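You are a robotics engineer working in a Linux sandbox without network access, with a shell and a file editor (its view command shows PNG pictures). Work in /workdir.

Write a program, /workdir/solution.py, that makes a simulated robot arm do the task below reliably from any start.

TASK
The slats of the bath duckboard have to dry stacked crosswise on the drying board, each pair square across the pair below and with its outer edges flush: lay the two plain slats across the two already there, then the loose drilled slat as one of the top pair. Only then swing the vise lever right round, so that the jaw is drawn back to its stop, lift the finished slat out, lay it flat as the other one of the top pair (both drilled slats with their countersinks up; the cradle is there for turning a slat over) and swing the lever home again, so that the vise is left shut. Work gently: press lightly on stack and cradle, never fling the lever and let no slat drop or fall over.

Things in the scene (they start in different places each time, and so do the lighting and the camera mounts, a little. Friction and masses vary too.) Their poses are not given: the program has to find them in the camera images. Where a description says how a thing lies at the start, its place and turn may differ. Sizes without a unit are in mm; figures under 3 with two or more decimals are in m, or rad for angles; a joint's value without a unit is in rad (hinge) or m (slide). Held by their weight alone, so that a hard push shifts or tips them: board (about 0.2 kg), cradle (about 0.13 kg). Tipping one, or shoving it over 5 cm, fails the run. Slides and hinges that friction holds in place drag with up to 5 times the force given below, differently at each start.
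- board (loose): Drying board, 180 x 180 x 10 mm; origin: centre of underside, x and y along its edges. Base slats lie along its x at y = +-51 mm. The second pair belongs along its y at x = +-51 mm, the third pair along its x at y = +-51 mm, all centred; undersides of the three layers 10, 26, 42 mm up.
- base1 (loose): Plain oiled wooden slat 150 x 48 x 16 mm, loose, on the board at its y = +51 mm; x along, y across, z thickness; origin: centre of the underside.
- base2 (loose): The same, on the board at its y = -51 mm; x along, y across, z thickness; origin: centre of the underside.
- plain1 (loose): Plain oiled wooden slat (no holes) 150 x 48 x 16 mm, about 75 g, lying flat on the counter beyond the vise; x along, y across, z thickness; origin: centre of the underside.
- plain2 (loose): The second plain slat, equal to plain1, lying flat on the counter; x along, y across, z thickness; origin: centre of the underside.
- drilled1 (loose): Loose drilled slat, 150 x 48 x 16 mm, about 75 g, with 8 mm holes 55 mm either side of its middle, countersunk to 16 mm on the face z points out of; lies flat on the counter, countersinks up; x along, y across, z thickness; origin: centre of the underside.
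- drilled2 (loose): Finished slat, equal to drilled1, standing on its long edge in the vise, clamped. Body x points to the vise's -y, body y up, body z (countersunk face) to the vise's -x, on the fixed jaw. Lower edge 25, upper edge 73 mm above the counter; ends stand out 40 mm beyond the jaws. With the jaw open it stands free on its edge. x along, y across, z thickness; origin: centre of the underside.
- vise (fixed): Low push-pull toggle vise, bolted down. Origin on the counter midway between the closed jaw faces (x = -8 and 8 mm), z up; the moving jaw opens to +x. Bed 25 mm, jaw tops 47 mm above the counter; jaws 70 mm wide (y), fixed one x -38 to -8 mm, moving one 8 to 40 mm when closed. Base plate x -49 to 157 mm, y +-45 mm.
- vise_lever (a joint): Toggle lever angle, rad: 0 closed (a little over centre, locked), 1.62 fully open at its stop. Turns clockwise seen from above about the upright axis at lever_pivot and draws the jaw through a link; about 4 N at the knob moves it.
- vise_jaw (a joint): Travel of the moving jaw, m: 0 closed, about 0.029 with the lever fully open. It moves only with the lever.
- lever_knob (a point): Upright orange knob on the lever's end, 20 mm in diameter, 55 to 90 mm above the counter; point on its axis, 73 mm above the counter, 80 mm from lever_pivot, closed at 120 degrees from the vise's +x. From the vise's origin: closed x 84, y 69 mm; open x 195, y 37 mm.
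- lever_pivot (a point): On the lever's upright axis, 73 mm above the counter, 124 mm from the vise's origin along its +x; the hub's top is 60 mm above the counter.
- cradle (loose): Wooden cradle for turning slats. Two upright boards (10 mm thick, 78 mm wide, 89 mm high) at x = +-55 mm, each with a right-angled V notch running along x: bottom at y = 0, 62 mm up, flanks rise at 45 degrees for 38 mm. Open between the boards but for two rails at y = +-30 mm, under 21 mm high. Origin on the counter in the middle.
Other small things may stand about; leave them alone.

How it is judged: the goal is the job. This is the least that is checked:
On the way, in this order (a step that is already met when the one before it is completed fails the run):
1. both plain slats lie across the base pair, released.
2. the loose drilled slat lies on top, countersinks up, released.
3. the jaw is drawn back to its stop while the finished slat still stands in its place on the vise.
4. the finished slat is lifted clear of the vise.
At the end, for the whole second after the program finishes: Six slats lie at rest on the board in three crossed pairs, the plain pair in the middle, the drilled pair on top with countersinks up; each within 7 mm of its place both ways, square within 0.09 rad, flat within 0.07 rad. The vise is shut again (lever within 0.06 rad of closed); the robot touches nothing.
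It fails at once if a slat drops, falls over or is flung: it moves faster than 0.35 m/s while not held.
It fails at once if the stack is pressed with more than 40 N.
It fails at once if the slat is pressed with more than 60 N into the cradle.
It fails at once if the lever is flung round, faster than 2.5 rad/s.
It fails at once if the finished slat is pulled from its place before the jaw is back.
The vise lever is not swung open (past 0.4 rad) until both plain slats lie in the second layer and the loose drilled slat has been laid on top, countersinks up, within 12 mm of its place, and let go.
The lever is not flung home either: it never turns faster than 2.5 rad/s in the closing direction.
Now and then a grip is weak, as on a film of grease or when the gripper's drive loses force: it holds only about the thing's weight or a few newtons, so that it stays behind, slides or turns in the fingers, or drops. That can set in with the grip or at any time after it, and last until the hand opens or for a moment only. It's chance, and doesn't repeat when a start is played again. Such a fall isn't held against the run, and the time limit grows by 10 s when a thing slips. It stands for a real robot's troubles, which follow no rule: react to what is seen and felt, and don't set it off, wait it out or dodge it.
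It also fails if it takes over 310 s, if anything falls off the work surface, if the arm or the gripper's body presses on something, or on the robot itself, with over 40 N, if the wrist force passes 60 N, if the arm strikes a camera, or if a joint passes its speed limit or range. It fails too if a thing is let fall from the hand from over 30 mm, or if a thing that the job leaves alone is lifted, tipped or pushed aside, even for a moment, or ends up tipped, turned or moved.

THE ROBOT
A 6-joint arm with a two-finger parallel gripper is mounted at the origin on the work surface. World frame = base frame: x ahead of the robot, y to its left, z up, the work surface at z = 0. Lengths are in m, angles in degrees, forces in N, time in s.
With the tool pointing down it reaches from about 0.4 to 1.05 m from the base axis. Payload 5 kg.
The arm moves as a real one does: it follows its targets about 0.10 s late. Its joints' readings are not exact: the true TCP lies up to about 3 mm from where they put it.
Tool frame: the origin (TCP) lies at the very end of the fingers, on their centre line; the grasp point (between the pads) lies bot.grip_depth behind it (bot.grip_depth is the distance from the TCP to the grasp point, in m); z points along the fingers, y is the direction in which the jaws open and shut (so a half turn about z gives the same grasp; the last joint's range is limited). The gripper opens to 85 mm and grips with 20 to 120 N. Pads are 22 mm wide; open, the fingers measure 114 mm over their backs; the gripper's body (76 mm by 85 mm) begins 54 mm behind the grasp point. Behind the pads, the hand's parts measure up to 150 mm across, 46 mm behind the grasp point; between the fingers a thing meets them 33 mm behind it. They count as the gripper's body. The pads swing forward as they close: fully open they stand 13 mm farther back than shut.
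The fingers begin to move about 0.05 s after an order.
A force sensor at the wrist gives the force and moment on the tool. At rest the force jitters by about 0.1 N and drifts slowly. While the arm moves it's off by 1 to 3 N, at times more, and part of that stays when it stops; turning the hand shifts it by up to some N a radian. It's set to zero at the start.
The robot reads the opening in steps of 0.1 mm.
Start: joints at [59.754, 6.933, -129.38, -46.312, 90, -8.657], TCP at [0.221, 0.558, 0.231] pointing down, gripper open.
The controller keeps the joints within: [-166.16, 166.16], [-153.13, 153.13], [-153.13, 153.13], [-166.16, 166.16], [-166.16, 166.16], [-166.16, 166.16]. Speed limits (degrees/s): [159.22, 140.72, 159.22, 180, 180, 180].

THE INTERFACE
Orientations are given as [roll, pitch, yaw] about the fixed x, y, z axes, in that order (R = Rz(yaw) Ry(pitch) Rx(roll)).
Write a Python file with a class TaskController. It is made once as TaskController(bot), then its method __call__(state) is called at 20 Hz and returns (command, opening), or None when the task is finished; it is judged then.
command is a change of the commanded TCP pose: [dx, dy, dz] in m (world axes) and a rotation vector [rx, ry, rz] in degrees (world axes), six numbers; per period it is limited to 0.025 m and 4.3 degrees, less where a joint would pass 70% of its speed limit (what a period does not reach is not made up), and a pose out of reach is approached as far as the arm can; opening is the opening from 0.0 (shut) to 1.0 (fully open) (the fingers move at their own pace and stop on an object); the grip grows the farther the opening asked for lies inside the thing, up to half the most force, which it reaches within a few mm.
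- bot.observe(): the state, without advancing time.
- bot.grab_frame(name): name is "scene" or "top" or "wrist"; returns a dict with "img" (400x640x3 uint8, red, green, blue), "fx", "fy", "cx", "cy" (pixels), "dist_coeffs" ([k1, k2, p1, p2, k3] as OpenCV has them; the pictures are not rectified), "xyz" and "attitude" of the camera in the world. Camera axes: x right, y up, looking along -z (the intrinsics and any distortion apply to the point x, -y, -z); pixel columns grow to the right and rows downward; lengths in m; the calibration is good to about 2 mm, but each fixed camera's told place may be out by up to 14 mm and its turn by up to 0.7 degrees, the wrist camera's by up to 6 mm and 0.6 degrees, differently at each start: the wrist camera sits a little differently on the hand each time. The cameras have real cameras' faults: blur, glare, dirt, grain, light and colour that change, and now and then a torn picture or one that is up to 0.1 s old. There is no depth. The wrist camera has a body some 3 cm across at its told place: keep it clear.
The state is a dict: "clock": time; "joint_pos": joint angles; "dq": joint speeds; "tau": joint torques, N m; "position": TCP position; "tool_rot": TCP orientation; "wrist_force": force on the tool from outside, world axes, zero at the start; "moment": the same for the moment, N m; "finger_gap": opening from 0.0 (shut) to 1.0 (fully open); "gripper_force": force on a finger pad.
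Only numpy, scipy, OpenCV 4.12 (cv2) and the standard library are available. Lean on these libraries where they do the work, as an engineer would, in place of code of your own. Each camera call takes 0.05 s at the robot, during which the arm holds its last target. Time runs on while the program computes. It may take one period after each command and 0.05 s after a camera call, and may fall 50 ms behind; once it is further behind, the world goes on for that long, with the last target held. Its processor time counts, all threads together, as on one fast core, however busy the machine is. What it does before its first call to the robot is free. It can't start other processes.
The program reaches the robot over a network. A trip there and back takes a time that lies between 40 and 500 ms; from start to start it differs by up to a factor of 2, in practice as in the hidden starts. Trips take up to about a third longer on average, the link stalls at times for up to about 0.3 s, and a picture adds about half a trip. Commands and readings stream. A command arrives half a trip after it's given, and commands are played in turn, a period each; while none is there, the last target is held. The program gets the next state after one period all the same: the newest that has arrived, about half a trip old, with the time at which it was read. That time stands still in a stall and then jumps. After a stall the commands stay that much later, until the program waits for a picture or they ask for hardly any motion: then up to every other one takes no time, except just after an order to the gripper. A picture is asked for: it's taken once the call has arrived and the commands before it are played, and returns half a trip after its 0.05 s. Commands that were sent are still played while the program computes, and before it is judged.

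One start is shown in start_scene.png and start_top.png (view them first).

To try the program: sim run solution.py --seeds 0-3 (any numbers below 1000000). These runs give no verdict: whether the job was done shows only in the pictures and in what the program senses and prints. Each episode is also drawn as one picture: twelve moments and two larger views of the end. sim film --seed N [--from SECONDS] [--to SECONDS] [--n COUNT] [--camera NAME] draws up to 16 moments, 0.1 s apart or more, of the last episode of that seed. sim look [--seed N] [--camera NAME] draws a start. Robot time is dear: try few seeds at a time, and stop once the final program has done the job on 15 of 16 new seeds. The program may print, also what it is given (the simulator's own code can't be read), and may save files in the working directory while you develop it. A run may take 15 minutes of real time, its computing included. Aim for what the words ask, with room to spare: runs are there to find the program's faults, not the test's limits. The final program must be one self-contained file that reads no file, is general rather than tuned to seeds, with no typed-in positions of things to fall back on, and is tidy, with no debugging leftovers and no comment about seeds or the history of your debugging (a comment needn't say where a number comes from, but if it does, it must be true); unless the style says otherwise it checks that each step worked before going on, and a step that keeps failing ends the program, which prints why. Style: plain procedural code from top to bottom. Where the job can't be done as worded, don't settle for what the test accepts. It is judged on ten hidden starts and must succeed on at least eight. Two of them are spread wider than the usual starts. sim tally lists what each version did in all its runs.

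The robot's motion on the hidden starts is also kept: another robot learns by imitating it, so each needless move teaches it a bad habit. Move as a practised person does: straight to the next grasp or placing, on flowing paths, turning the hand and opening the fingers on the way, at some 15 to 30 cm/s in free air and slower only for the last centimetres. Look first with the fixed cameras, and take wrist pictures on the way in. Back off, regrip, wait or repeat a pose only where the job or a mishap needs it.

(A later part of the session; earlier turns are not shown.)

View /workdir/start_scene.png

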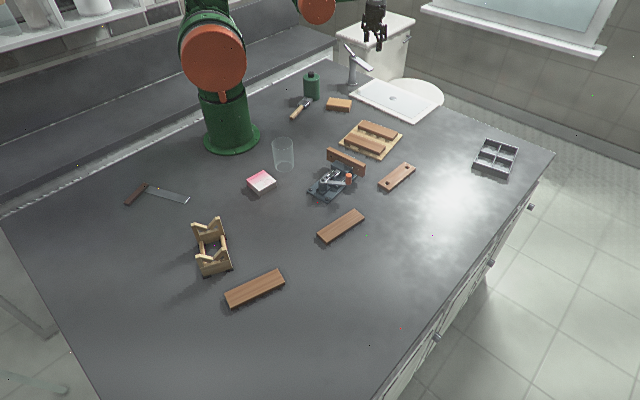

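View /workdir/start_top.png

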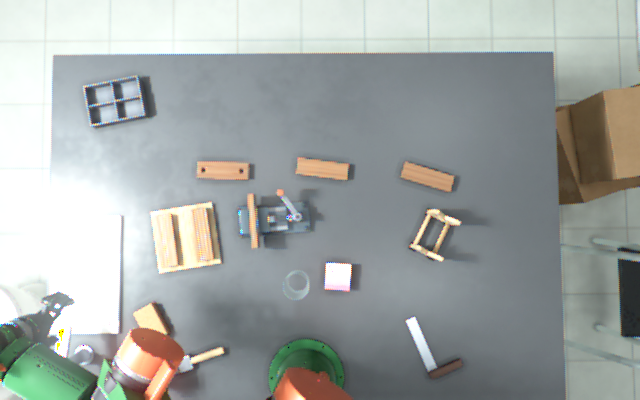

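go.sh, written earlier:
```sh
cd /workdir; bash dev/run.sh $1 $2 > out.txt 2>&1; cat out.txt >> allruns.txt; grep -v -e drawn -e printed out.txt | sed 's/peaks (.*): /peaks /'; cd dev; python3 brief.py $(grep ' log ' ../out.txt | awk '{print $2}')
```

```bash
cd /workdir && wc -l solution.py && sed -n 1,520p solution.py
```

```bash
cd /workdir && sed -n 521,1100p solution.py; cat dev/go.sh dev/hook.py dev/drop.py dev/ed.py
```

```text
1206 solution.py
"""Stack the duckboard slats crosswise on the drying board; the last one comes out of the vise.

The fixed cameras find everything roughly.  Wrist pictures taken on the way in refine the poses:
model edges are fitted to picture edges by a Kalman filter that also learns the camera's mount.
Poses are 4x4 matrices in m; shapes are written in mm, angles in degrees.  Functions that move the
robot are generators that yield one command per period.
"""
from itertools import product
from types import SimpleNamespace

import cv2
import numpy as np
from scipy.linalg import block_diag
from scipy.spatial import ConvexHull
from scipy.spatial.transform import Rotation

cv2.setNumThreads(1)

DT = 0.05                   # control period, s
FAST, BRISK, SLOW, CREEP = 0.28, 0.18, 0.06, 0.0035     # m/s: free air, approach, last cm, last mm
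TURN_RATE, LEVER_RATE = 70.0, 50.0      # degrees/s
LEVER_GIVE = 5e-6           # m per period and N of force across the knob's way
MAX_GAP = 0.085
SLAT_W, SLAT_T, KNOB_WIDTH = 0.048, 0.016, 0.020
LEVER_SHUT, LEVER_OPEN = 120.0, 120.0 - np.degrees(1.62)    # knob's bearing in the vise frame
COVERED = 0.5               # value of the wood map where the hand hides the scene
TRIES = 4

# The path filter: its long box lasts one swing of the arm, so that moves end without swaying.
SHAPER = np.convolve(np.ones(11) / 11, np.ones(3) / 3)

cell = SimpleNamespace()    # the robot, what it was last told and what is known of the things


class Stop(Exception):
    """A step keeps failing: the job ends."""


class Slipped(Exception):
    """The fingers do not hold what they should."""


# ---------------------------------------------------------------- geometry

def pose(xyz=(0, 0, 0), rpy=(0, 0, 0)):
    T = np.eye(4)
    T[:3, :3] = Rotation.from_euler("xyz", rpy, degrees=True).as_matrix()
    T[:3, 3] = xyz
    return T


def nudged(T, d):
    """T moved by the translation d[:3] and the rotation vector d[3:] (rad) in its own frame."""
    D = np.eye(4)
    D[:3, :3], D[:3, 3] = cv2.Rodrigues(d[3:])[0], d[:3]
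    return T @ D


def raised(T, dz):
    return pose((0, 0, dz)) @ T


def backed(T, distance):
    """The tool pose T drawn back along the fingers."""
    return T @ pose((0, 0, -distance))


def apply(T, points):
    return points @ T[:3, :3].T + T[:3, 3]


def is_near(A, B, distance, degrees=30):
    turn = Rotation.from_matrix(A[:3, :3].T @ B[:3, :3]).magnitude()
    return np.linalg.norm(A[:3, 3] - B[:3, 3]) < distance and np.degrees(turn) <= degrees


def wrap(angle):
    return (angle + 180) % 360 - 180


inv = np.linalg.inv
UPSIDE_DOWN = pose(rpy=(180, 0, 0))
HALF_TURN = pose(rpy=(0, 0, 180))


# ---------------------------------------------------------------- shapes

def box(x0, x1, y0, y1, z0, z1):
    return np.array(list(product((x0, x1), (y0, y1), (z0, z1)))) / 1000


def post(x, y, radius, z0, z1):
    ring = np.linspace(0, 2 * np.pi, 16, endpoint=False)
    return np.array([(x + radius * np.cos(a), y + radius * np.sin(a), z)
                     for a in ring for z in (z0, z1)]) / 1000


def face_planes(corners):
    return np.unique(ConvexHull(corners).equations.round(7), axis=0)


def make_shape(parts, weights=None, rough=0):
    """A union of convex parts, with points along its edges and the normals that meet there.

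    The last `rough` parts only stand in the way and hide things: their edges are not fitted.
    The weights say how much the leading parts count in the shape's outline."""
    planes, rows = [face_planes(p) for p in parts], []
    for k, corners in enumerate(parts):
        hull = ConvexHull(corners)
        for i, neighbours in enumerate(hull.neighbors):
            for j in neighbours[neighbours > i]:
                n1, n2 = hull.equations[[i, j], :3]
                if n1 @ n2 < 0.999:
                    a, b = corners[np.intersect1d(hull.simplices[i], hull.simplices[j])]
                    length = np.linalg.norm(b - a)
                    n = max(1, round(length / 0.006))
                    rows += [(*(a + (b - a) * (s + 0.5) / n), *(b - a) / length, *n1, *n2, k)
                             for s in range(n)]
    rows = np.array(rows)
    buried = np.zeros(len(rows), bool)
    for k, p in enumerate(planes):
        buried |= (rows[:, 12] != k) & ((rows[:, :3] @ p[:, :3].T + p[:, 3]).max(1) < 2e-4)
    rows = rows[~buried]
    cloud = [rows[:, :3]]
    for corners, p in zip(parts, planes):
        axes = [np.linspace(a, b, int((b - a) / 0.012) + 2) for a, b in zip(corners.min(0), corners.max(0))]
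        grid = np.array(list(product(*axes)))
        cloud.append(grid[np.abs((grid @ p[:, :3].T + p[:, 3]).max(1)) < 1e-4])
    groups = [(w, [p]) for w, p in zip(weights, parts)] if weights else [(1, parts)]
    return SimpleNamespace(parts=parts, planes=planes, groups=groups, cloud=np.vstack(cloud),
                           points=rows[:, :3], along=rows[:, 3:6], n1=rows[:, 6:9], n2=rows[:, 9:12],
                           exact=rows[:, 12] < len(parts) - rough)


def cradle_parts():
    outline = ((0, 3), (39, 3), (39, 77), (35.4, 80.4), (26.9, 88.9), (0, 62))
    sides = [np.array([(x + dx, sign * y, z) for dx in (-5, 5) for y, z in outline]) / 1000
             for x in (-55, 55) for sign in (-1, 1)]
    return sides + [post(y, 15, 6, -50, 50)[:, [2, 0, 1]] for y in (-30, 30)]


SLAT = make_shape([box(-75, 75, -24, 24, -8, 8)])       # its frame lies in its centre
PLAIN_SLAT = make_shape([box(-74.7, 74.7, -23.8, 23.8, -7.8, 7.8)])     # rounded edges look smaller
BOARD = make_shape([box(-89.7, 89.7, -89.7, 89.7, 0, 9.8), box(-74.7, 74.7, 27.2, 74.8, 10.3, 25.8),
                    box(-74.7, 74.7, -74.8, -27.2, 10.3, 25.8)])
CRADLE = make_shape(cradle_parts())
KNOB = make_shape([post(0, 0, 9.8, 58, 89)])        # less its rounded ends
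VISE_BODY = [box(-49, 157, -45, 45, 0, 10), box(-38, -8.5, -35, 35, 10, 47), box(40, 136, -30, 30, 10, 45)]
LOADED_VISE = make_shape([box(-8, 8, -75, 75, 25, 73), post(84, 69.3, 9.8, 58, 89), post(124, 0, 12, 58, 60),
                          box(8.5, 40, -35, 35, 10, 47), *VISE_BODY], weights=(0.6, 0.4), rough=4)
# The slat need not be centred in the jaws, so its ends say nothing about the vise.
LOADED_VISE.exact &= np.abs(LOADED_VISE.points[:, 1]) < np.where(LOADED_VISE.points[:, 0] < 0.01, 0.074, 1)
OPEN_VISE = make_shape([box(37, 69, -35, 35, 10, 47), box(-8, 37, -35, 35, 10, 24), *VISE_BODY], rough=5)
PALM = ((-0.020, -0.043, -0.12), (0.020, 0.043, -0.075))      # what the wrist camera sees of the body


def hand_boxes(gap):
    """Lower and upper corners of the boxes that hold fingers, links, body and camera."""
    g, tip = gap / 2, -0.013 * (gap / MAX_GAP) ** 2.5
    one_side = [((-0.011, g, -0.06), (0.011, g + 0.015, tip)),
                ((-0.015, g, -0.06), (0.015, g + 0.024, tip - 0.034)),
                ((-0.020, g, -0.12), (0.020, 0.075, -0.056))]
    other = [((lo[0], -hi[1], lo[2]), (hi[0], -lo[1], hi[2])) for lo, hi in one_side]
    return np.array(one_side + other + [((-0.038, -0.043, -0.25), (0.038, 0.043, -0.072)),
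                                        ((0.038, -0.035, -0.25), (0.095, 0.01, -0.123))])


# ---------------------------------------------------------------- what is known

def spread(mm, degrees):
    """Covariance of a pose from its standard deviations along and about its own axes."""
    return np.diag(np.r_[np.ones(3) * mm / 1000, np.radians(np.ones(3) * degrees)] ** 2)


def believe(name, T, covariance, **facts):
    """Set a thing's pose afresh; a held thing's pose is given in the tool frame."""
    if name not in cell.things:
        n = len(cell.P)
        cell.things[name] = SimpleNamespace(rows=slice(n, n + 6), shape=None, held=False, seen=True)
        cell.P = block_diag(cell.P, np.zeros((6, 6)))
    thing = cell.things[name]
    vars(thing).update(T=T, **facts)
    cell.P[thing.rows] = cell.P[:, thing.rows] = 0
    cell.P[thing.rows, thing.rows] = covariance
    return thing


def doubt(name, covariance):
    rows = cell.things[name].rows
    cell.P[rows, rows] += covariance


def obstacle_points(skip):
    return np.vstack([apply(t.T, t.shape.cloud) for name, t in cell.things.items()
                      if t.shape and not t.held and name != skip])


# ---------------------------------------------------------------- pictures

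def pixels(view, q):
    """Pixel coordinates of points given in the camera's frame."""
    depth = np.maximum(-q[..., 2], 1e-3)
    x, y = q[..., 0] / depth, -q[..., 1] / depth
    k1, k2, p1, p2, k3 = view["dist_coeffs"]
    r = np.minimum(x * x + y * y, 1.5)
    gain = 1 + r * (k1 + r * (k2 + r * k3))
    return np.stack([view["fx"] * (x * gain + 2 * p1 * x * y + p2 * (r + 2 * x * x)) + view["cx"],
                     view["fy"] * (y * gain + p1 * (r + 2 * y * y) + 2 * p2 * x * y) + view["cy"]], -1)


def plan_view(view, image, T, xs, ys, outside=0.0):
    """The image resampled on a grid in the x-y plane of the frame T."""
    grid = np.stack(np.broadcast_arrays(xs[:, None], ys, 0.0), -1)
    uv = pixels(view, apply(inv(view["T"]) @ T, grid)).astype(np.float32)
    return cv2.remap(image, uv, None, cv2.INTER_LINEAR, borderValue=outside)


def paint(view, parts, T, value):
    """Overwrite the wood map where the parts are seen."""
    for corners in parts:
        uv = pixels(view, apply(inv(view["T"]) @ T, corners))
        cv2.fillConvexPoly(view["wood"], cv2.convexHull(uv.round().astype(np.int32)), value)


def map_wood(view, counter):
    """How sure each pixel is to be wood; counter(warmth) picks the warmth of the bare counter."""
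    rgb = cv2.GaussianBlur(view["img"], (0, 0), 1.0).astype(np.float32)
    warmth = (rgb[..., 0] - rgb[..., 2]) / (rgb[..., 0] + rgb[..., 2] + 20)
    view["wood"] = np.clip((warmth - counter(warmth) - 0.02) / 0.08, 0, 1)


def fixed_view(name):
    view = cell.bot.grab_frame(name)
    view["T"] = pose(view["xyz"], view["attitude"])
    xs, ys = np.arange(0.3, 0.9, 0.02), np.arange(-0.5, 0.5, 0.02)
    map_wood(view, lambda warmth: np.median(plan_view(view, warmth, np.eye(4), xs, ys)))
    return view


def silhouette_kernel(shape, T, eye, z, step, half):
    """Positive just inside the shape's outline as cast from the eye on the plane z, negative outside."""
    kernel, rim = 0, np.ones((2 * max(2, round(0.015 / step)) + 1,) * 2, np.uint8)
    for weight, parts in shape.groups:
        mask = np.zeros((2 * half + 1,) * 2, np.uint8)
        for corners in parts:
            p = apply(T, corners)
            cast = eye[:2] + (p[:, :2] - eye[:2]) * (eye[2] - z) / (eye[2] - p[:, 2:])
            spots = ((cast - T[:2, 3]) / step + half)[:, ::-1]
            cv2.fillConvexPoly(mask, cv2.convexHull((spots * 16).round().astype(np.int32)), 1, 8, 4)
        inner, outer = mask - cv2.erode(mask, rim), cv2.dilate(mask, rim) - mask
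        kernel = kernel + weight * (inner / max(inner.sum(), 1) - outer / max(outer.sum(), 1))
    return kernel.astype(np.float32)


def match(shape, view, T, reach, turns, step):
    """Slide and turn the shape about the pose T until its outline best fits the wood in the view."""
    z = np.mean([apply(T, p)[:, 2].mean() for _, parts in shape.groups for p in parts])
    n, half = round(reach / step), round(0.15 / step)
    offsets = np.arange(-n - half, n + half + 1) * step
    wood = plan_view(view, view["wood"], pose((*T[:2, 3], z)), offsets, offsets, outside=0.2)
    if np.count_nonzero(wood > 0.5) < 5:
        return 0.0, T
    poses = np.repeat(T[None], len(turns), 0)
    poses[:, :3, :3] = Rotation.from_euler("z", turns, degrees=True).as_matrix() @ T[:3, :3]
    kernels = [silhouette_kernel(shape, p, view["T"][:3, 3], z, step, half) for p in poses]
    scores = np.array([cv2.matchTemplate(wood, kernel, cv2.TM_CCORR) for kernel in kernels])
    if "hand" in view:      # an outline loses little by passing behind the hand
        covered = (wood == COVERED).astype(np.float32)
        scores += [0.35 * cv2.matchTemplate(covered, np.abs(kernel), cv2.TM_CCORR) for kernel in kernels]
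    k, i, j = np.unravel_index(scores.argmax(), scores.shape)
    return scores.max(), pose(((i - n) * step, (j - n) * step, 0)) @ poses[k]


def find(shape, views, rest, symmetry):
    """Search the counter for the shape and wipe it from the wood maps.

    Glare may blind a camera, so each one proposes places.  Returns the score, the pose and the
    (view, pose) pairs of the cameras that see the shape well."""
    proposals = []
    for view in views:
        found = [match(shape, view, pose((x, y, 0)) @ rest, 0.11, np.arange(0, symmetry, 15), 0.01)
                 for x, y in product((0.36, 0.58, 0.80), np.arange(-0.55, 0.56, 0.22))]
        proposals += [T for _, T in sorted(found, key=lambda f: -f[0])[:2]]
    checked = [[match(shape, v, T, 0.03, np.arange(-12, 13, 4), 0.005) for v in views] for T in proposals]
    scores, poses = zip(*max(checked, key=lambda fits: sum(max(s, 0) ** 3 for s, _ in fits)))
    weights = np.maximum(scores, 0.01) ** 3
    T = np.eye(4)
    T[:3, 3] = np.average([p[:3, 3] for p in poses], 0, weights)
    T[:3, :3] = Rotation.from_matrix([p[:3, :3] for p in poses]).mean(weights).as_matrix()
    for view, score, own in zip(views, scores, poses):
        paint(view, shape.parts, own if score > 0.4 else T, 0.2)
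    return max(scores), T, [(v, own) for v, own, s in zip(views, poses, scores) if s > 0.7 * max(scores)]


def hole_contrast(view, T):
    """How much darker than the face the two places are where a slat at T would be drilled."""
    grey = cv2.GaussianBlur(view["img"][..., 0], (0, 0), 0.7).astype(np.float32)
    face = plan_view(view, grey, T @ pose((0, 0, SLAT_T / 2)),
                     np.arange(-0.062, 0.0621, 0.002), np.arange(-0.008, 0.0081, 0.002))
    face = cv2.blur(face, (3, 3))
    return 1 - (face[:8].min() + face[-8:].min()) / (face[14:22].min() + face[-22:-14].min() + 1)


def base_redness(view, T):
    """Positive if the reddish base slats run along the x axis of a board at T, not along its y."""
    rgb = view["img"].astype(np.float32)
    red = (rgb[..., 0] - rgb[..., 1]) / (rgb[..., 0] + rgb[..., 1] + 20)
    middle, outer = np.linspace(-0.012, 0.012, 5), np.r_[-0.06:-0.04:4j, 0.04:0.06:4j]
    top = raised(T, 0.02)
    return plan_view(view, red, top, middle, outer).mean() - plan_view(view, red, top, outer, middle).mean()


def survey():
    """Find board, vise, cradle and the loose slats with the two fixed cameras."""
    wanted = [("board", BOARD, 90), ("cradle", CRADLE, 180), ("slat 1", SLAT, 180),
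              ("slat 2", SLAT, 180), ("slat 3", SLAT, 180), ("vise", LOADED_VISE, 360)]
    for _ in range(TRIES):
        views = [fixed_view("top"), fixed_view("scene")]
        found = {name: find(shape, views, pose((0, 0, SLAT_T / 2 if shape is SLAT else 0)), symmetry)
                 for name, shape, symmetry in wanted}
        missing = [name for name, (score, _, _) in found.items() if score < 0.45]
        if not missing:
            break
    else:
        raise Stop(f"the fixed cameras do not show: {', '.join(missing)}")
    for name, shape, _ in wanted:
        _, T, sights = found[name]
        if shape is BOARD and sum(base_redness(*s) for s in sights) < 0:
            T = T @ pose(rpy=(0, 0, 90))
        thing = believe(name, T, spread((5, 5, 1), (0.2, 0.2, 4)), shape=shape, seen=False)
        if shape is SLAT:
            thing.holes = np.mean([hole_contrast(*s) for s in sights])
            thing.side_known, thing.slot = True, None
    most = max(s.holes for s in slats().values())
    for slat in slats().values():
        set_kind(slat, slat.holes == most)
    shared = np.zeros((len(cell.P), 2))     # the fixed cameras' error shifts all things alike
    for name in found:
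        shared[cell.things[name].rows][:3] = cell.things[name].T[:2, :3].T
    cell.P += 0.010 ** 2 * shared @ shared.T


def slats():
    return {name: t for name, t in cell.things.items() if t.shape is SLAT or t.shape is PLAIN_SLAT}


def set_kind(slat, drilled):
    slat.drilled, slat.shape = drilled, SLAT if drilled else PLAIN_SLAT


# ---------------------------------------------------------------- fitting edges in wrist pictures

def wrist_view():
    view = cell.bot.grab_frame("wrist")
    cell.state = cell.bot.observe()
    view["tool"] = pose(view["xyz"], view["attitude"]) @ inv(cell.told_mount)
    view["T"] = view["tool"] @ cell.things["mount"].T
    if np.linalg.norm(cell.state["position"] - cell.target[:3, 3]) > 0.006:
        cell.target = tool_now()        # the arm did not get there: go on from where it is
    view["hand"] = np.r_[hand_boxes(gap_now())[:6], [PALM]] + [[-0.001], [0.001]]
    lab = cv2.cvtColor(view["img"], cv2.COLOR_RGB2Lab).astype(np.float32)
    view["lab"] = cv2.GaussianBlur(lab * np.float32((0.25, 1, 1)), (0, 0), 0.8)
    return view


def map_wrist_wood(view):
    """The wood map of a wrist picture, undecided behind the hand and what it holds."""
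    map_wood(view, lambda warmth: np.percentile(warmth[:280:4, ::4], 20))
    lightness, yellow = view["lab"][..., 0] + 4, view["lab"][..., 2] - 128      # pale, overexposed wood
    cast = np.percentile((yellow / lightness)[:280:4, ::4], 20)
    view["wood"] = np.maximum(view["wood"], np.clip((yellow - cast * lightness - 6) / 5, 0, 1))
    paint(view, [box(*corners.T.ravel() * 1000) for corners in view["hand"]], view["tool"], COVERED)
    for thing in cell.things.values():
        if thing.held:
            paint(view, thing.shape.parts, view["tool"] @ thing.T, COVERED)


def in_tool(view, thing, d):
    """The thing's pose in the tool frame, with the corrections d applied."""
    T = nudged(thing.T, d[thing.rows])
    return T if thing.held else inv(nudged(view["tool"], d[cell.things["arm"].rows])) @ T


def hidden(eye, points, planes):
    """Which points lie behind the convex solid as seen from the eye?"""
    start = planes[:, :3] @ eye + planes[:, 3] + 3e-4
    rate = (points - eye) @ planes[:, :3].T
    t = -start / np.where(rate == 0, 1e-12, rate)
    return np.where(rate < 0, t, 0).max(1) < np.where(rate >= 0, t, 1).min(1).clip(max=1)


def visible_edges(view, name, d):
    """Indices of the thing's edge points that show in the picture."""
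    thing, mount = cell.things[name], cell.things["mount"]
    camera, T, shape = nudged(mount.T, d[mount.rows]), in_tool(view, thing, d), thing.shape
    sight = apply(inv(T), camera[:3, 3]) - shape.points
    front1, front2 = ((sight * n).sum(1) > 0.03 * np.linalg.norm(sight, axis=1) for n in (shape.n1, shape.n2))
    sharp = (shape.n1 * shape.n2).sum(1) < 0.75
    uv = pixels(view, apply(inv(camera) @ T, shape.points))
    framed = (np.abs(uv - (320, 200)) < (314, 194)).all(1)
    index = np.flatnonzero(framed & shape.exact & ((front1 != front2) | (front1 & sharp)))
    points = apply(T, shape.points[index])
    blocked = np.zeros(len(index), bool)
    for lo, hi in view["hand"]:
        blocked |= hidden(camera[:3, 3], points, np.c_[np.r_[-np.eye(3), np.eye(3)], np.r_[lo, -hi]])
    for other in cell.things.values():
        if other.shape and (other.held or np.linalg.norm(other.T[:2, 3] - view["tool"][:2, 3]) < 0.25):
            back = inv(in_tool(view, other, d))
            for planes in other.shape.planes:
                blocked |= hidden(apply(back, camera[:3, 3]), apply(back, points), planes)
    return index[~blocked]


def edge_geometry(view, name, index, d):
    """Pixels of the edge points, their normals, how they move along those with the state, and
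    their votes, which are small for an edge seen end on."""
    thing, mount, arm = cell.things[name], cell.things["mount"], cell.things["arm"]
    to_camera, T = inv(nudged(mount.T, d[mount.rows])), in_tool(view, thing, d)
    p = thing.shape.points[index]
    w = apply(T, p)
    q = apply(to_camera, w)
    uv = pixels(view, q)
    slope = np.stack([pixels(view, q + 1e-5 * axis) - uv for axis in np.eye(3)], -1) / 1e-5
    tangent = np.einsum("nij,nj->ni", slope, thing.shape.along[index] @ (to_camera @ T)[:3, :3].T)
    normal = tangent[:, ::-1] * (1, -1) / np.linalg.norm(tangent, axis=1, keepdims=True)
    g = np.einsum("ni,nij->nj", normal, slope)
    g_tool = g @ to_camera[:3, :3]
    g_own = g_tool @ T[:3, :3]
    J = np.zeros((len(p), len(d)))
    J[:, mount.rows] = -np.c_[g, np.cross(q, g)]
    J[:, thing.rows] = np.c_[g_own, np.cross(p, g_own)]
    if not thing.held:
        J[:, arm.rows] = -np.c_[g_tool, np.cross(w, g_tool)]
    return uv, normal, J, np.minimum(1, np.linalg.norm(tangent, axis=1) * -q[:, 2] / view["fx"] * 1.3)


def edge_strength(view, uv, normal, reach):
    """Colour change per pixel along each normal, from -reach to +reach."""
    steps = np.arange(-reach - 1, reach + 2)[None, :, None]
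    line = (uv[:, None] + steps * normal[:, None]).astype(np.float32)
    tangent = (normal[:, None, ::-1] * (1.5, -1.5)).astype(np.float32)
    colour = sum(cv2.remap(view["lab"], line + k * tangent, None, cv2.INTER_LINEAR,
                           borderMode=cv2.BORDER_REPLICATE) for k in (-1, 0, 1)) / 3
    return np.linalg.norm(colour[:, 2:] - colour[:, :-2], axis=2) / 2


def best_offsets(strength, J, votes, limit):
    """Offsets along the normals that meet most edges, tried over the outline's least known motions."""
    reach = strength.shape[1] // 2
    modes, sizes, _ = np.linalg.svd(J @ np.linalg.cholesky(cell.P), full_matrices=False)
    modes = modes[:, :3] * sizes[:3]                    # pixels per standard deviation
    spans = np.abs(modes).max(0)
    axes = [np.arange(-n, n + 1) * 1.5 / span
            for span, n in zip(spans, np.minimum(3 * spans, np.minimum(limit, (18, 18, 9))) // 1.5)]
    trials = np.stack(np.meshgrid(*axes), -1).reshape(-1, 3).astype(np.float32)
    some = np.arange(0, len(J), 1 + len(J) // 100)
    columns = (trials @ modes[some].T.astype(np.float32) + (reach + 0.5)).astype(int).clip(0, 2 * reach)
    score = cv2.GaussianBlur(np.tanh(strength / 5), (5, 1), 1.0)[some, columns] @ votes[some]
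    return modes @ trials[np.argmax(score * (1 - 0.01 * (trials ** 2).sum(1)))]


def nearest_edges(strength, expected, width):
    """For each line the offset of the most likely edge near the expected one, and its weight."""
    left, middle, right = strength[:, :-2], strength[:, 1:-1], strength[:, 2:]
    peak = (middle > left) & (middle >= right) & (middle > 0.7)
    place = np.arange(middle.shape[1]) - middle.shape[1] // 2
    place = place + np.where(peak, 0.5 * (right - left) / np.maximum(2 * middle - left - right, 1e-6), 0)
    weight = peak * np.tanh(middle / 3) / (1 + ((place - expected[:, None]) / width) ** 2) ** 2
    rows, best = np.arange(len(place)), weight.argmax(1)
    return place[rows, best], weight[rows, best]


def fit(view, names, d, limit=18):
    """Kalman update on the edges of the named things, searching up to limit pixels from the
    corrections d.

    Returns the corrections, their covariance and for each thing the share of its edges found."""
    believe("arm", np.eye(4), spread(0.5, 0.08))
    prior, P, shares = inv(cell.P), cell.P, dict.fromkeys(names, 0.0)
    for first, widths in ((True, (3, 2.5, 2)), (False, (2, 1.5, 1.2))):
        lines = {}
        for name in names:
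            index = visible_edges(view, name, d)
            if len(index) >= 8:
                uv, normal, J, votes = edge_geometry(view, name, index, d)
                strength = edge_strength(view, uv, normal, 24 if first else 7)
                expected = best_offsets(strength, J, votes, limit) if first else 0 * votes
                lines[name] = SimpleNamespace(J=J, strength=strength, expected=expected, index=index, votes=votes)
        start = d
        for width in widths:
            H, b = prior.copy(), np.zeros(len(d))
            for line in lines.values():
                line.offset, weight = nearest_edges(line.strength, line.expected, width)
                JW = line.J.T * weight * line.votes / 1.5 ** 2       # points on one edge share their errors
                H += JW @ line.J
                b += JW @ (line.offset + line.J @ start)
            P = inv(H)
            d = P @ b
            for line in lines.values():
                line.expected = line.J @ (d - start)
    for name, line in lines.items():
        offset, weight = nearest_edges(line.strength, line.expected, 1.2)
        good = (np.abs(offset - line.expected) < 1.5) & (weight > 0.2)
        way = np.abs(cell.things[name].shape.along[line.index, :2]) > 0.99
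        shares[name] = min([np.average(good, weights=line.votes)]
                           + [good[w].mean() + 0.15 for w in way.T if line.votes[w].sum() > 5.5])
    return d, P, shares


def correction(thing, T):
    D = inv(thing.T) @ T
    return np.r_[D[:3, 3], Rotation.from_matrix(D[:3, :3]).as_rotvec()]


def measure(view, names):
    """Update the named things from the picture; returns those that could be made out."""
    start, limits = np.zeros(len(cell.P)), [18]
    for thing in (cell.things[name] for name in names):
        if not thing.seen:
            map_wrist_wood(view)
```

```text
            _, T = match(thing.shape, view, thing.T, 0.035, np.arange(-10, 11, 2.5), 0.0025)
            start[thing.rows], limits = correction(thing, T), [6, 18]
    while names:
        d, P, shares = max((fit(view, names, start, limit) for limit in limits),
                           key=lambda result: sum(result[2].values()))
        if min(shares.values()) > 0.55:
            cell.P = (P + P.T) / 2
            for name, thing in cell.things.items():
                thing.T = nudged(thing.T, d[thing.rows])
                if name in names:
                    thing.seen, thing.share = True, shares[name]
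            view["T"] = view["tool"] @ cell.things["arm"].T @ cell.things["mount"].T
            break
        names = [name for name in names if shares[name] > min(shares.values())]
    return names


def hunt(view, name, guesses, covariance):
    """Fit a lost thing from each guess and believe the pose that explains most; returns if one did."""
    thing, zero = cell.things[name], np.zeros(len(cell.P))
    before, best = thing.T, (5 if thing.held or thing.shape is KNOB else 15, None)
    for guess in guesses:
        believe(name, guess, covariance, seen=True)
        d, _, shares = fit(view, [name], zero)
        if shares[name] > 0.6:
            uv, normal, _, votes = edge_geometry(view, name, visible_edges(view, name, d), d)
            support = votes @ (2 * np.tanh(edge_strength(view, uv, normal, 1).max(1) / 4) - 1)
            T = nudged(thing.T, d[thing.rows])
            if support > best[0] and plausible(view, name, T):
                best = (support, T)
    believe(name, before if best[1] is None else best[1], covariance / 4)
    return best[1] is not None and bool(measure(view, [name]))


def plausible(view, name, T):
    """A loose slat lies above the counter, looks like wood and is not one of the other slats."""
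    if cell.things[name].held or name not in slats():
        return True
    others = [s.T[:3, 3] for other, s in slats().items() if other != name]
    others += list(apply(cell.things["board"].T, np.array([(0, y, 0.018) for y in (-0.051, 0.051)])))
    wood = plan_view(view, view["wood"], T, np.linspace(-0.07, 0.07, 15), np.linspace(-0.006, 0.006, 3))
    return (apply(T, SLAT.parts[0])[:, 2].min() > -0.008 and wood.mean() > 0.4
            and np.linalg.norm(others - T[:3, 3], axis=1).min() > 0.012)


def countersunk(view, T):
    """Does the +z face of a drilled slat at T show countersinks, rather than the bare holes?"""
    red = view["img"][..., 0].astype(np.float32)
    grid = np.arange(-0.008, 0.0081, 0.0005)
    ring = np.abs(np.hypot(grid[:, None], grid) - 0.0065) < 0.001
    x = min((-0.055, 0.055), key=lambda x: abs(pixels(view, apply(inv(view["T"]) @ T, np.array([x, 0, 0])))[1] - 130))
    hole, bare = (plan_view(view, red, T @ pose((at, 0, SLAT_T / 2)), grid, grid)[ring] for at in (x, 0.68 * x))
    return np.abs(np.log(hole + 1) - np.log(bare + 1)).mean() > 0.08


def look(needed, also=(), settle=3):
    """Take a wrist picture, again if need be; returns it if all needed things were made out."""
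    for name in (*needed, *also):
        if not cell.things[name].held:      # the joint readings err differently from pose to pose
            doubt(name, spread(0.4, 0.05))
    for _ in range(2):
        yield from hold(settle)
        view = wrist_view()
        if set(needed) <= set(measure(view, [*needed, *also])):
            return view
    return None


# ---------------------------------------------------------------- moving

def tool_now():
    return pose(cell.state["position"], cell.state["tool_rot"])


def gap_now():
    return cell.state["finger_gap"] * MAX_GAP


def arm_layout(T):
    """For tool poses: the base joint's angle, the room left before the elbow folds to its limit
    (m), and the horizontal direction of the arm."""
    wrist = T[..., :3, 3] - 0.2315 * T[..., :3, 2]
    radius = np.hypot(wrist[..., 0], wrist[..., 1])
    base = np.arctan2(wrist[..., 1], wrist[..., 0]) - np.arcsin(0.0903 / radius)
    out = np.stack([np.cos(base), np.sin(base), 0 * base], -1)
    dip = np.arctan2((T[..., :3, 2] * out).sum(-1), -T[..., 2, 2])
    span = np.hypot((wrist * out).sum(-1) - 0.2575 * np.cos(dip),
                    wrist[..., 2] - 0.2575 * np.sin(dip) - 0.3491)
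    return np.degrees(base), span - 0.198, out


def to_vector(T):
    """Position, roll, pitch and yaw, unwrapped so that straight lines keep the last joint in range."""
    rpy = Rotation.from_matrix(T[..., :3, :3]).as_euler("xyz", degrees=True)
    base = arm_layout(T)[0]
    rpy[..., 0] %= 360
    rpy[..., 2] = base + wrap(rpy[..., 2] - base)
    return np.concatenate([T[..., :3, 3], rpy], -1)


def to_poses(vectors):
    T = np.repeat(np.eye(4)[None], len(vectors), 0)
    T[:, :3, :3] = Rotation.from_euler("xyz", vectors[:, 3:], degrees=True).as_matrix()
    T[:, :3, 3] = vectors[:, :3]
    return T


def within_reach(T):
    """Lean the hand outward in those poses that lie too near the base for the elbow."""
    for _ in range(4):
        _, room, out = arm_layout(T)
        lean = np.cross((0, 0, 1), out) * np.maximum(-room, 0)[:, None] / 0.25
        T[:, :3, :3] = Rotation.from_rotvec(lean).as_matrix() @ T[:, :3, :3]
    return T


def step(T):
    turn = Rotation.from_matrix(T[:3, :3] @ cell.target[:3, :3].T).as_rotvec(degrees=True)
    command = np.r_[T[:3, 3] - cell.target[:3, 3], turn]
    cell.target = T
    yield command, cell.gap / MAX_GAP
    if cell.held_width and not grip_lost():
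        cell.last_held_at = cell.state["position"]
        cell.shaken |= (abs(gap_now() - cell.held_gap) > 0.0005
                        or cell.state["gripper_force"] < 0.6 * cell.held_force)


def note_grip():
    """From now on any change in the grip marks the held thing as shaken."""
    cell.held_gap, cell.held_force, cell.shaken = gap_now(), cell.state["gripper_force"], False


def hold(periods):
    for _ in range(periods):
        yield from step(cell.target)


def grip_lost():
    return cell.held_width is not None and gap_now() < cell.held_width - 0.005


def shaped(line):
    """The rows of line, one per period, smoothed into a path that starts and ends at rest."""
    line = np.pad(line, ((len(SHAPER) - 1,) * 2, (0, 0)), "edge")
    return np.array([np.convolve(c, SHAPER, "valid") for c in line.T]).T[1:]


def move(way, gap=None, clear_at=0, wary=False):
    """Flow through the (pose, speed) pairs, setting the fingers to gap after clear_at of them.

    Brakes and raises Slipped if the fingers lose what they hold; a wary move also breaks off if
    the grip only falters.  Returns whether the end was reached."""
    corners = to_vector(np.array([cell.target] + [T for T, _ in way]))
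    legs = np.diff(corners, axis=0)
    times = np.r_[0, np.cumsum(np.maximum(np.linalg.norm(legs[:, :3], axis=1) / [v for _, v in way],
                                          np.linalg.norm(legs[:, 3:], axis=1) / TURN_RATE) + 1e-4)]
    ticks = np.arange(DT, times[-1] + DT, DT)
    line = np.array([np.interp(ticks, times, c) for c in corners.T]).T
    path = shaped(np.r_[corners[:1], to_vector(within_reach(to_poses(line)))])
    for k, T in enumerate(to_poses(path)):
        if gap is not None and k >= min(times[clear_at] / DT + 6, len(path) - 4):
            cell.gap = gap
        yield from step(T)
        if grip_lost() or (wary and cell.shaken):
            ahead = k + np.cumsum(np.linspace(1, 0, 9)[1:-1])
            for T in to_poses(np.array([np.interp(ahead, np.arange(len(path)), c) for c in path.T]).T):
                yield from step(T)
            if grip_lost():
                raise Slipped
            return False
    return True


def travel(goal, gap=None):
    """Leave the last contact by its way out and go to the goal, over whatever stands between."""
    way, cell.way_out = cell.way_out, []
    a, b = to_vector(way[-1][0] if way else cell.target), to_vector(goal)
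    length = np.linalg.norm(b[:2] - a[:2])
    share = np.linspace(0, 1, int(length / 0.03) + 2)
    line = a + share[:, None] * (b - a)
    radius = np.hypot(line[:, 0], line[:, 1])
    least = np.minimum(0.47, radius[0] + share * (radius[-1] - radius[0]))
    line[:, :2] *= np.maximum(1, least / radius)[:, None]
    points = obstacle_points(None)
    overhang = sum(abs(t.T[0, 3]) for t in cell.things.values() if t.held)
    near = np.linalg.norm(points[:, :2] - line[:, None, :2], axis=2) < 0.11 + overhang
    margin = 0.05 if cell.held_width == SLAT_T else 0.028
    floor = np.maximum((near * points[:, 2]).max(1) + margin, line[:, 2])
    for i, j in product(range(len(line)), repeat=2):        # a taut string over the obstacles
        if i < j:
            line[i:j + 1, 2] = np.maximum(line[i:j + 1, 2], np.linspace(floor[i], floor[j], j - i + 1))
    first = to_poses(np.r_[a[:2], max(a[2], line[0, 2] - 0.01), a[3:]][None])[0]
    yield from move(way + [(first, BRISK)] + [(T, FAST) for T in to_poses(line[1:])], gap, len(way))


def feel(direction, distance, rise, lead):
    """Creep on until the force against the motion has risen by rise; returns whether it did.

    The target never runs more than lead ahead of the arm, which bounds the force on a slow link."""
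    start, forces = cell.target, []
    moved, load = 0.0, -cell.state["wrist_force"] @ direction
    for _ in range(round(distance / (CREEP * DT)) + 30):
        reached = (cell.state["position"] - start[:3, 3]) @ direction
        if reached > -2 * lead:
            forces.append(-cell.state["wrist_force"] @ direction)
            if forces[-1] > min(forces[-10:]) + rise or forces[-1] > load + 3 * rise:
                yield from step(pose(direction * min(moved, reached + lead / 4)) @ start)
                return True
        if grip_lost():
            raise Slipped
        moved = np.clip(reached + lead, moved, min(moved + CREEP * DT, distance))
        yield from step(pose(direction * moved) @ start)
    return False


def arrive(goal, name, gap=None, also=()):
    """Travel to a viewpoint and look; returns the picture, or None if it does not show the thing."""
    yield from travel(goal, gap)
    return (yield from look([name], also))


def grip(width, squeeze):
    """Order the fingers shut on something and wait as long as they take."""
    periods = int((cell.gap - width) / 0.007) + 2
    cell.gap = width - squeeze
    yield from hold(periods)


def confirm_grip(width, force):
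    for _ in range(12):
        if cell.state["gripper_force"] > force and abs(gap_now() - width) < 0.004:
            cell.held_width = width
            cell.last_held_at = cell.state["position"]
            note_grip()
            return True
        yield from hold(1)
    return False


def let_go(gap):
    cell.held_width, cell.gap = None, gap
    yield from hold(2)


# ---------------------------------------------------------------- slats

SHIFTS = np.array([-66, -55, -42, -30, -20, -10, 0, 10, 20, 30, 42, 55, 66]) / 1000     # along the slat
LEANS = (-36, -26, -18, -12, -6, 0, 6, 12, 18, 26, 36)                                # about the jaw axis


def side_of(in_hand):
    """Axis (1: edge, 2: face) and sign of the slat's side that is turned to the hand."""
    axis = 1 + np.abs(in_hand[2, 1:3]).argmax()
    return axis, -np.sign(in_hand[2, axis])


def fit_for_stack(slat, axis, sign):
    return axis == 2 and (sign > 0 or not slat.drilled)


def places(slat, axis, sign, slot):
    """The poses in which a slat held from this side may be put down: its slot, or the cradle."""
    ways_round = [np.eye(4), HALF_TURN]
    if not slat.drilled or (axis, sign) == (2, -1):
        ways_round += [UPSIDE_DOWN, UPSIDE_DOWN @ HALF_TURN]
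    if fit_for_stack(slat, axis, sign):
        seats = [cell.things["board"].T @ slot]
    else:
        seats = [cell.things["cradle"].T @ pose((0, 0, 0.062), (45 * s, 0, 0))
                 @ pose((0, s * SLAT_W / 2, SLAT_T / 2)) for s in (1, -1)]
    poses = np.array([seat @ turn for seat in seats for turn in ways_round])
    return poses[sign * poses[:, 2, axis] > 0.5]


def effort(before, after):
    """Cost of going between tool poses: the turn in degrees, and much more if out of range."""
    base, room, _ = arm_layout(after)
    a, b = (to_vector(T.reshape(-1, 4, 4)).reshape(T.shape[:-2] + (6,)) for T in (before, after))
    twist = np.abs(b[..., 5] - base)
    return (0.2 * np.linalg.norm((b - a)[..., 3:], axis=-1) + 0.1 * twist
            + 50 * np.maximum(twist - 156, 0) + 2e4 * np.maximum(-room, 0))


def clearance(T, gap, points):
    """Distance from the hand at T to the nearest of the points, or to the counter."""
    local, boxes = apply(inv(T), points), hand_boxes(gap)
    local = local[(np.abs(local[:, :2]) < (0.11, 0.09)).all(1) & (local[:, 2] < 0.008), None]
    lowest = T[2, 3] + (boxes * T[2, :3]).min(1).sum(1).min()
    return min(lowest + 0.006, np.maximum(boxes[:, 0] - local, local - boxes[:, 1]).max(2).min(initial=0.1))


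def plan_grasp(name, slot):
    """Choose the side, the place along the slat and the hand's lean that suit both ends of the trip.

    Returns the tool pose, the width gripped and the opening to come in with."""
    slat = cell.things[name]
    sides = [(axis, sign) for axis in (1, 2) for sign in (1, -1) if sign * slat.T[2, axis] > 0.55]
    axis, sign = max(sides or [(2, np.sign(slat.T[2, 2]))],
                     key=lambda side: (fit_for_stack(slat, *side), side[0] == 1))
    width, depth = (SLAT_W, 0.009) if axis == 2 else (SLAT_T, -0.005)
    side = pose(rpy=(90 * sign + 90 if axis == 2 else 90 * sign, 0, 0))
    camera_doubt = np.sqrt(cell.P[0, 0])
    gap = width + 0.016 + min(0.012, 4 * camera_doubt)
    options = np.array(list(product((0, 180), SHIFTS, LEANS, (0, 0.005))))
    turn, shift, lean, shallow = options.T
    sink = depth - shallow - 0.011 * np.abs(np.sin(np.radians(lean)))
    grasps = side @ to_poses(np.c_[shift, 0 * shift, sink, 0 * shift, lean, turn])
    picks = slat.T @ grasps
    puts = places(slat, axis, sign, slot)[:, None] @ grasps
    onward = effort(picks, puts)
    costs = effort(cell.target, picks) + onward.min(0)
    costs += 600 * np.abs(shift) + 2e4 * shift ** 2 + 1.5 * np.abs(lean) + 8000 * shallow
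    points = obstacle_points(name)
    near_pick, near_put = (points[np.linalg.norm(points[:, :2] - T[:2, 3], axis=1) < 0.16]
                           for T in (slat.T, puts[0, 0]))
    best = (np.inf, None)
    for k in np.argsort(costs):
        if costs[k] >= best[0]:
            break
        room = clearance(picks[k], gap, near_pick)
        if room > -0.003 and arm_layout(picks[k])[1] > -0.015:
            room = min(room, clearance(puts[onward[:, k].argmin(), k], width + 0.016, near_put) + 0.003)
            best = min(best, (costs[k] + 1.5e4 * max(0.006 - room, 0) + 5e4 * max(0.002 - room, 0), k))
    if best[1] is None:
        raise Stop(f"{name} lies where the hand cannot get at it")
    return picks[best[1]], width, gap


def pick_up(name, slot):
    """Look at the slat on the way in and grip it; returns False if it is not the kind expected."""
< truncated lines 331-341 >
...view, slat.T) > 0.3) != slat.drilled:
            return False
        if not slat.side_known and width == SLAT_W:
            if slat.T[:3, 2] @ T[:3, 2] > 0:
                believe(name, slat.T @ UPSIDE_DOWN, spread(1, 1))
            if not countersunk(view, slat.T):
                believe(name, slat.T @ UPSIDE_DOWN, spread(1, 1))
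            slat.side_known = True
        seen_from = T
        T, width, gap = plan_grasp(name, slot)
        if T[:3, 2] @ seen_from[:3, 2] > 0.85:
            way = [(backed(T, 0.045), BRISK), (backed(T, 0.02), BRISK)]
    cell.gap = gap
    yield from move(way + [(T, SLOW)])
    slat.rest, cell.last_held_at = slat.T, T[:3, 3]
    cell.way_out = [(raised(T, 0.008), SLOW), (raised(T, 0.035), BRISK)]
    for _ in range(2):
        yield from grip(width, 0.010)
        believe(name, inv(T) @ slat.rest, in_hand_spread(width, 2, 0.7, 0.5), held=True)
        yield from look([], [name], settle=1)
        if (yield from confirm_grip(width, 45)):
            return True
        print(f"the grip on {name} is weak: letting go")
        yield from let_go(gap)
        yield from hold(3)
    raise Slipped


def in_hand_spread(width, along, deep, turn):
    """Between the pads a slat can only slide along and out of them, and turn."""
    if width == SLAT_W:
        return spread((along, 0.2, deep), (0.3, turn, 0.2))
    return spread((along, deep, 0.2), (0.3, 0.2, turn))


def put_pose(name, slot):
    slat = cell.things[name]
    puts = places(slat, *side_of(slat.T), slot) @ inv(slat.T)
    return puts[effort(cell.target, puts).argmin()]


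def viewpoint(name, slot, height):
    """A tool pose above the place to put the slat, with bare counter behind the slat's near end."""
    slat, T = cell.things[name], raised(put_pose(name, slot), height)
    if not fit_for_stack(slat, *side_of(slat.T)):
        return backed(T, 0.02)
    S, eye = T @ slat.T, (T @ cell.things["mount"].T)[:3, 3]
    along = S[:3, 0] * np.sign(slat.T[0, 0])
    end = S[:3, 3] + 0.075 * along
    behind = eye + (end - eye) * eye[2] / (eye[2] - end[2])
    return pose(along * np.clip(0.103 - (behind - S[:3, 3]) @ along, 0, 0.04)) @ T


def look_before_putting(name, support, laid):
    """Measure the held slat, which a weak grip may have let slide or turn, and its support.

    Returns whether the support and whether the slat could be made out."""
    slat, width, before = cell.things[name], cell.held_width, cell.things[name].T
    yield from hold(3)
    view = wrist_view()
    if grip_lost():
        raise Slipped
    doubt(name, in_hand_spread(width, 2.5, 2.5, 2))
    held = measure(view, [name])
    if not held or slat.share < 0.8:
        guesses = [pose((x, 0, -0.004), (0, turn, 0)) @ pose((0, 0, 0.008)) @ before
                   for x in np.arange(-0.045, 0.046, 0.015) for turn in range(-40, 41, 10)]
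        held = hunt(view, name, guesses, in_hand_spread(width, 7, 6, 5))
    elif cell.shaken:
        hunt(view, name, [slat.T], in_hand_spread(width, 4, 6, 4))
    note_grip()
    doubt(support, spread(0.4, 0.05))
    if not measure(view, [support, *laid]):
        cell.things[support].seen = False
        doubt(support, spread((5, 5, 0), (0, 0, 3)))
        measure(view, [support])
    return cell.things[support].seen, bool(held)


def put_down(name, slot):
    """Carry the held slat to its slot or to the cradle, set it down by feel and let go."""
    slat, width = cell.things[name], cell.held_width
    on_stack = fit_for_stack(slat, *side_of(slat.T))
    support = "board" if on_stack else "cradle"
    laid = [n for n, s in slats().items() if on_stack and s.slot is not None and n != name]
    as_gripped = apply(slat.T, SLAT.parts[0])
    for attempt in range(TRIES):
        yield from travel(viewpoint(name, slot, 0.06 + 0.01 * attempt))
        support_seen, slat_seen = yield from look_before_putting(name, support, laid)
        if not support_seen or (not slat_seen and attempt == 0):
            continue
        slid = np.abs(apply(slat.T, SLAT.parts[0]) - as_gripped)[:, 2].max() if slat_seen else 0.012
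        spare = (0.003 if on_stack else 0.004) + np.clip(slid - 0.002, 0, 0.005 if slat_seen else 0.01)
        T = put_pose(name, slot)
        way = [(raised(T, spare + 0.03), BRISK), (raised(T, spare + 0.016), BRISK), (raised(T, spare), SLOW)]
        if (yield from move(way, wary=True)):
            break
    else:
        raise Stop(f"the wrist camera cannot make out the {support}")
    yield from feel(np.array([0, 0, -1.0]), 2 * spare + 0.003, 2.5, 0.0014)
    yield from let_go(width + 0.018)
    believe(name, T @ slat.T, spread(1.5, 1), held=False)
    cell.way_out = [(backed(cell.target, 0.015), 2 * SLOW), (backed(cell.target, 0.045), BRISK)]
    if on_stack and (yield from look([name], [support, *laid])) is None:
        raise Slipped


def lies_in(name, slot, tolerance=0.0045):
    D = inv(cell.things["board"].T @ slot) @ cell.things[name].T
    face_up = D[2, 2] if cell.things[name].drilled else abs(D[2, 2])
    return np.abs(D[:3, 3]).max() < tolerance and abs(D[1, 0]) < 12 * tolerance and face_up > np.cos(0.065)


def resting_guesses(view, spot):
    """Poses in which a fallen slat may lie, from the slat-coloured patches that nothing known explains."""
    rgb = cv2.GaussianBlur(view["img"], (0, 0), 1.0).astype(np.float32)
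    red = (rgb[..., 0] - rgb[..., 1]) / (rgb[..., 0] + rgb[..., 1] + 20)
    own = dict(view, wood=view["wood"] * np.clip((red - np.percentile(red[:280:4, ::4], 20) - 0.05) / 0.04, 0.3, 1))
    wipe_known(own, 0.3)
    guesses = []
    for roll, z in ((0, 0.008), (0, 0.035), (0, 0.06), (90, 0.024), (90, 0.05)):
        score, T = match(SLAT, own, pose((*spot[:2], z), (roll, 0, 0)), 0.2, np.arange(0, 180, 7.5), 0.005)
        if score > 0.15:
            guesses += [T @ pose(rpy=(0, b, 0) if roll == 0 else (0, 0, b)) @ pose(rpy=(a, 0, 0))
                        for a in (0, -25, 25) for b in (0, -15, 15, -30, 30)]
    return guesses


def wipe_known(view, value):
    for thing in cell.things.values():
        if thing.shape and thing.shape is not OPEN_VISE and not thing.held:
            parts = [p for _, group in thing.shape.groups for p in group]
            paint(view, parts[1:] if thing.shape is BOARD and "hand" in view else parts, thing.T, value)


def find_again(name):
    """Open the hand and find a slat that stayed behind, fell or lies otherwise than believed."""
    slat = cell.things[name]
    was_held = slat.held
    rest, spot = (slat.rest, cell.last_held_at) if was_held else (slat.T, slat.T[:3, 3])
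    yield from let_go(max(cell.gap, (cell.held_width or 0) + 0.018))
    believe(name, rest, spread(3, 3), held=False, slot=None)
    low = cell.target[2, 3] < spot[2] + 0.02 and spot[2] < 0.1
    cell.way_out = [(backed(cell.target, 0.03), BRISK)] if low else []
    if was_held and not low and np.linalg.norm(rest[:3, 3] - spot) < 0.045:
        return      # it has hardly moved: the look on the way in will tell
    for attempt in range(TRIES):
        slat.T = pose((0, 0, -1))       # out of every picture and path until it is found
        heading = np.degrees(np.arctan2(spot[1], spot[0])) + (70 if attempt % 2 else 0)
        yield from travel(pose((*spot[:2], 0.19), (180, 0, heading)), MAX_GAP)
        yield from hold(3)
        view = wrist_view()
        map_wrist_wood(view)
        if hunt(view, name, [rest] + resting_guesses(view, spot), spread(6, 7)):
            slat.side_known = not slat.drilled or (slat.side_known and is_near(slat.T, rest, 0.02))
            for other, thing in cell.things.items():        # the fall may have knocked them
                if other not in ("vise", "knob") and thing.shape and is_near(thing.T, slat.T, 0.2, 180):
                    doubt(other, spread((2, 2, 0), (0, 0, 1.5)))
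                    measure(view, [other])
            return
        if attempt % 2:
            views = [fixed_view("top"), fixed_view("scene")]
            for fixed in views:
                wipe_known(fixed, 0.2)
            score, T, _ = find(SLAT, views, pose((0, 0, SLAT_T / 2)), 180)
            spot = T[:3, 3] if score > 0.45 else spot
    raise Stop(f"{name} fell and cannot be found")


def lay(name, slot):
    """Bring a slat into its slot, by way of the cradle if it must be turned.

    Returns False, having touched nothing, if close up it proves to be of the other kind."""
    for _ in range(2 * TRIES):
        try:
            if not (yield from pick_up(name, slot)):
                return False
            yield from put_down(name, slot)
        except Slipped:
            print(f"{name} is not where it should be: looking for it")
            yield from find_again(name)
        if lies_in(name, slot) and cell.things[name].side_known:
            cell.things[name].slot = slot
            return True
    raise Stop(f"{name} cannot be brought into its place")


def check_layer(slots):
    """Lay again any slat of this pair that a mishap has knocked out of its place."""
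    for name, slat in slats().items():
        if any(slat.slot is slot for slot in slots) and not lies_in(name, slat.slot, 0.0055):
            print(f"{name} was knocked: laying it again")
            yield from lay(name, slat.slot)


def lay_loose(drilled, slot):
    """Lay the nearest loose slat of the given kind."""
    for _ in range(3):
        loose = {name: s for name, s in slats().items() if s.slot is None}
        names = [n for n in loose if loose[n].drilled == drilled] or [n for n in loose if not loose[n].seen]
        if not names:
            break
        name = min(names, key=lambda n: np.linalg.norm(loose[n].T[:2, 3] - cell.target[:2, 3]))
        set_kind(loose[name], drilled)
        if (yield from lay(name, slot)):
            return
        set_kind(loose[name], not drilled)
    raise Stop(f"no loose {'drilled' if drilled else 'plain'} slat is to be found")


# ---------------------------------------------------------------- the vise

def knob_pose(bearing):
    return cell.things["vise"].T @ pose((0.124, 0, 0), (0, 0, bearing)) @ pose((0.080, 0, 0))


def knob_bearing(point):
    x, y, _ = apply(inv(cell.things["vise"].T), point)
    return np.degrees(np.arctan2(y, x - 0.124))


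def knob_grasp(bearing):
    """The jaws close along the knob's way, so that the pads push it round."""
    grasps = knob_pose(bearing) @ pose((0, 0, 0.069)) @ np.array([UPSIDE_DOWN, HALF_TURN @ UPSIDE_DOWN])
    halfway = knob_pose((LEVER_SHUT + LEVER_OPEN) / 2)
    return grasps[0 if halfway[:2, 0] @ halfway[:2, 3] > 0 else 1]


def inspect_vise():
    """Measure the shut vise from above its knob; from then on slat and knob are things of their own."""
    for height in (0.10, 0.13):
        cell.things["vise"].seen = False
        doubt("vise", spread((2, 2, 0), (0, 0, 2)))
        if (yield from arrive(raised(knob_grasp(LEVER_SHUT), height), "vise", 0.045)):
            vise = cell.things["vise"]
            vise.shape = OPEN_VISE
            believe("finished slat", vise.T @ pose((0, 0, 0.049), (90, 0, -90)), spread((4, 1, 1), 1),
                    shape=SLAT, drilled=True, side_known=True, slot=None)
            believe("knob", knob_pose(LEVER_SHUT), spread(1, 0.2), shape=KNOB)
            return
cd /workdir; bash dev/run.sh $1 $2 > out.txt 2>&1; cat out.txt >> allruns.txt; grep -v -e drawn -e printed out.txt | sed 's/peaks (.*): /peaks /'; cd dev; python3 brief.py $(grep ' log ' ../out.txt | awk '{print $2}')

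# ======== development logging
import pickle as _pk, time as _tm, os as _os, copy as _cp, traceback as _tb
_id='%d_%d'%(_tm.time()%1e6,_os.getpid()); _f=open('/workdir/data/r_%s.pkl'%_id,'wb')
def _put(*a): _pk.dump(a,_f); _f.flush()
def _snap(): return {n:{k:(v if k!='shape' else {id(SLAT):'SLAT',id(PLAIN_SLAT):'PLAIN_SLAT',id(BOARD):'BOARD',id(CRADLE):'CRADLE',id(KNOB):'KNOB',id(LOADED_VISE):'LOADED_VISE',id(OPEN_VISE):'OPEN_VISE',id(None):None}[id(v)]) for k,v in vars(t).items()} for n,t in cell.things.items()},cell.P.copy()
_measure=measure; _fit=fit; _sh=[]
def fit(*a):
    r=_fit(*a); _sh.append({k:round(float(v),2) for k,v in r[2].items()}); return r
def measure(view,names,*a,**k):
    b=_snap(); _sh.clear(); t=_tm.process_time(); r=_measure(view,names,*a,**k); t=_tm.process_time()-t
    _put('look',cell.state['clock'],{k:v for k,v in view.items() if k not in('lab','wood')},list(names),b,_snap(),list(_sh),t); return r
_fv=fixed_view
def fixed_view(n):
    v=_fv(n); _put('fixed',n,{k:x for k,x in v.items() if k!='wood'}); return v
_feel=feel
def feel(direction,*a,**k):
    s=cell.target; r=yield from _feel(direction,*a,**k)
    _put('note',cell.state['clock'],'feel %s reached %.1f mm'%(r,1000*(cell.state['position']-s[:3,3])@direction)); return r
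_li=lies_in
def lies_in(name,slot,*a):
    if a: return _li(name,slot,*a)
    D=inv(cell.things["board"].T @ slot) @ cell.things[name].T
    _put('note',cell.state['clock'],'%s off %s rot %s'%(name,np.round(D[:3,3]*1000,1),np.round(Rotation.from_matrix(D[:3,:3]).as_euler('xyz',degrees=True),1))); return _li(name,slot,*a)
_TC=TaskController
class TaskController(_TC):
    def __call__(s,st):
        if not hasattr(s,'n'): s.n=1; print('log',_id)
        try: r=_TC.__call__(s,st)
        except Exception: print(_tb.format_exc()); return None
        _put('st',st,cell.target,cell.gap); return r
_mv=move
def move(way,*a,**k):
    if k.get('wary'): _put('note',cell.state['clock'],'descend to z %.1f'%(way[-1][0][2,3]*1000))
    return (yield from _mv(way,*a,**k))
_hunt=hunt
def hunt(view,name,g,c):
    b=_snap(); r=_hunt(view,name,g,c); _sh.clear()
    if not r: _put('look',cell.state['clock'],{k:v for k,v in view.items() if k not in('lab','wood')},[name],b,_snap(),[{'HUNTFAIL':0}],0)
    else: print('found',name,'%.1f'%cell.state['clock'],cell.things[name].T[:3,3].round(3),Rotation.from_matrix(cell.things[name].T[:3,:3]).as_euler('xyz',degrees=True).round(0),round(cell.things[name].share,2))
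    return r
_TC2=TaskController
class TaskController(_TC2):
    def __call__(s,st):
        r=_TC2.__call__(s,st)
        if r is None: return r
        if not hasattr(s,'o'): s.o=0; s.rng=np.random.default_rng(); s.when=None; s.done=set(); s.was=False
        h=[n for n,t in cell.things.items() if t.held] if cell.held_width else []
        if h and not s.was:
            key=(h[0],cell.held_width); s.when=st['clock']+s.rng.uniform(.7,3.6) if key not in s.done and s.rng.random()<.6 else None; s.done.add(key)
        s.was=bool(h)
        if h and s.when and st['clock']>s.when:
            s.when=None; s.o=4; print('drop',h,'at %.1f'%st['clock'],st['position'].round(3))
        if s.o: s.o-=1; return r[0],r[1]+.25
        return r
s=open('/workdir/solution.py').read()
def rep(a,b):
    global s
    assert s.count(a)>=1,a
    s=s.replace(a,b)
def between(a,b,new):
    global s
    i=s.index(a); j=s.index(b,i); s=s[:i]+new+s[j:]
def save(): open('/workdir/solution.py','w').write(s)
```

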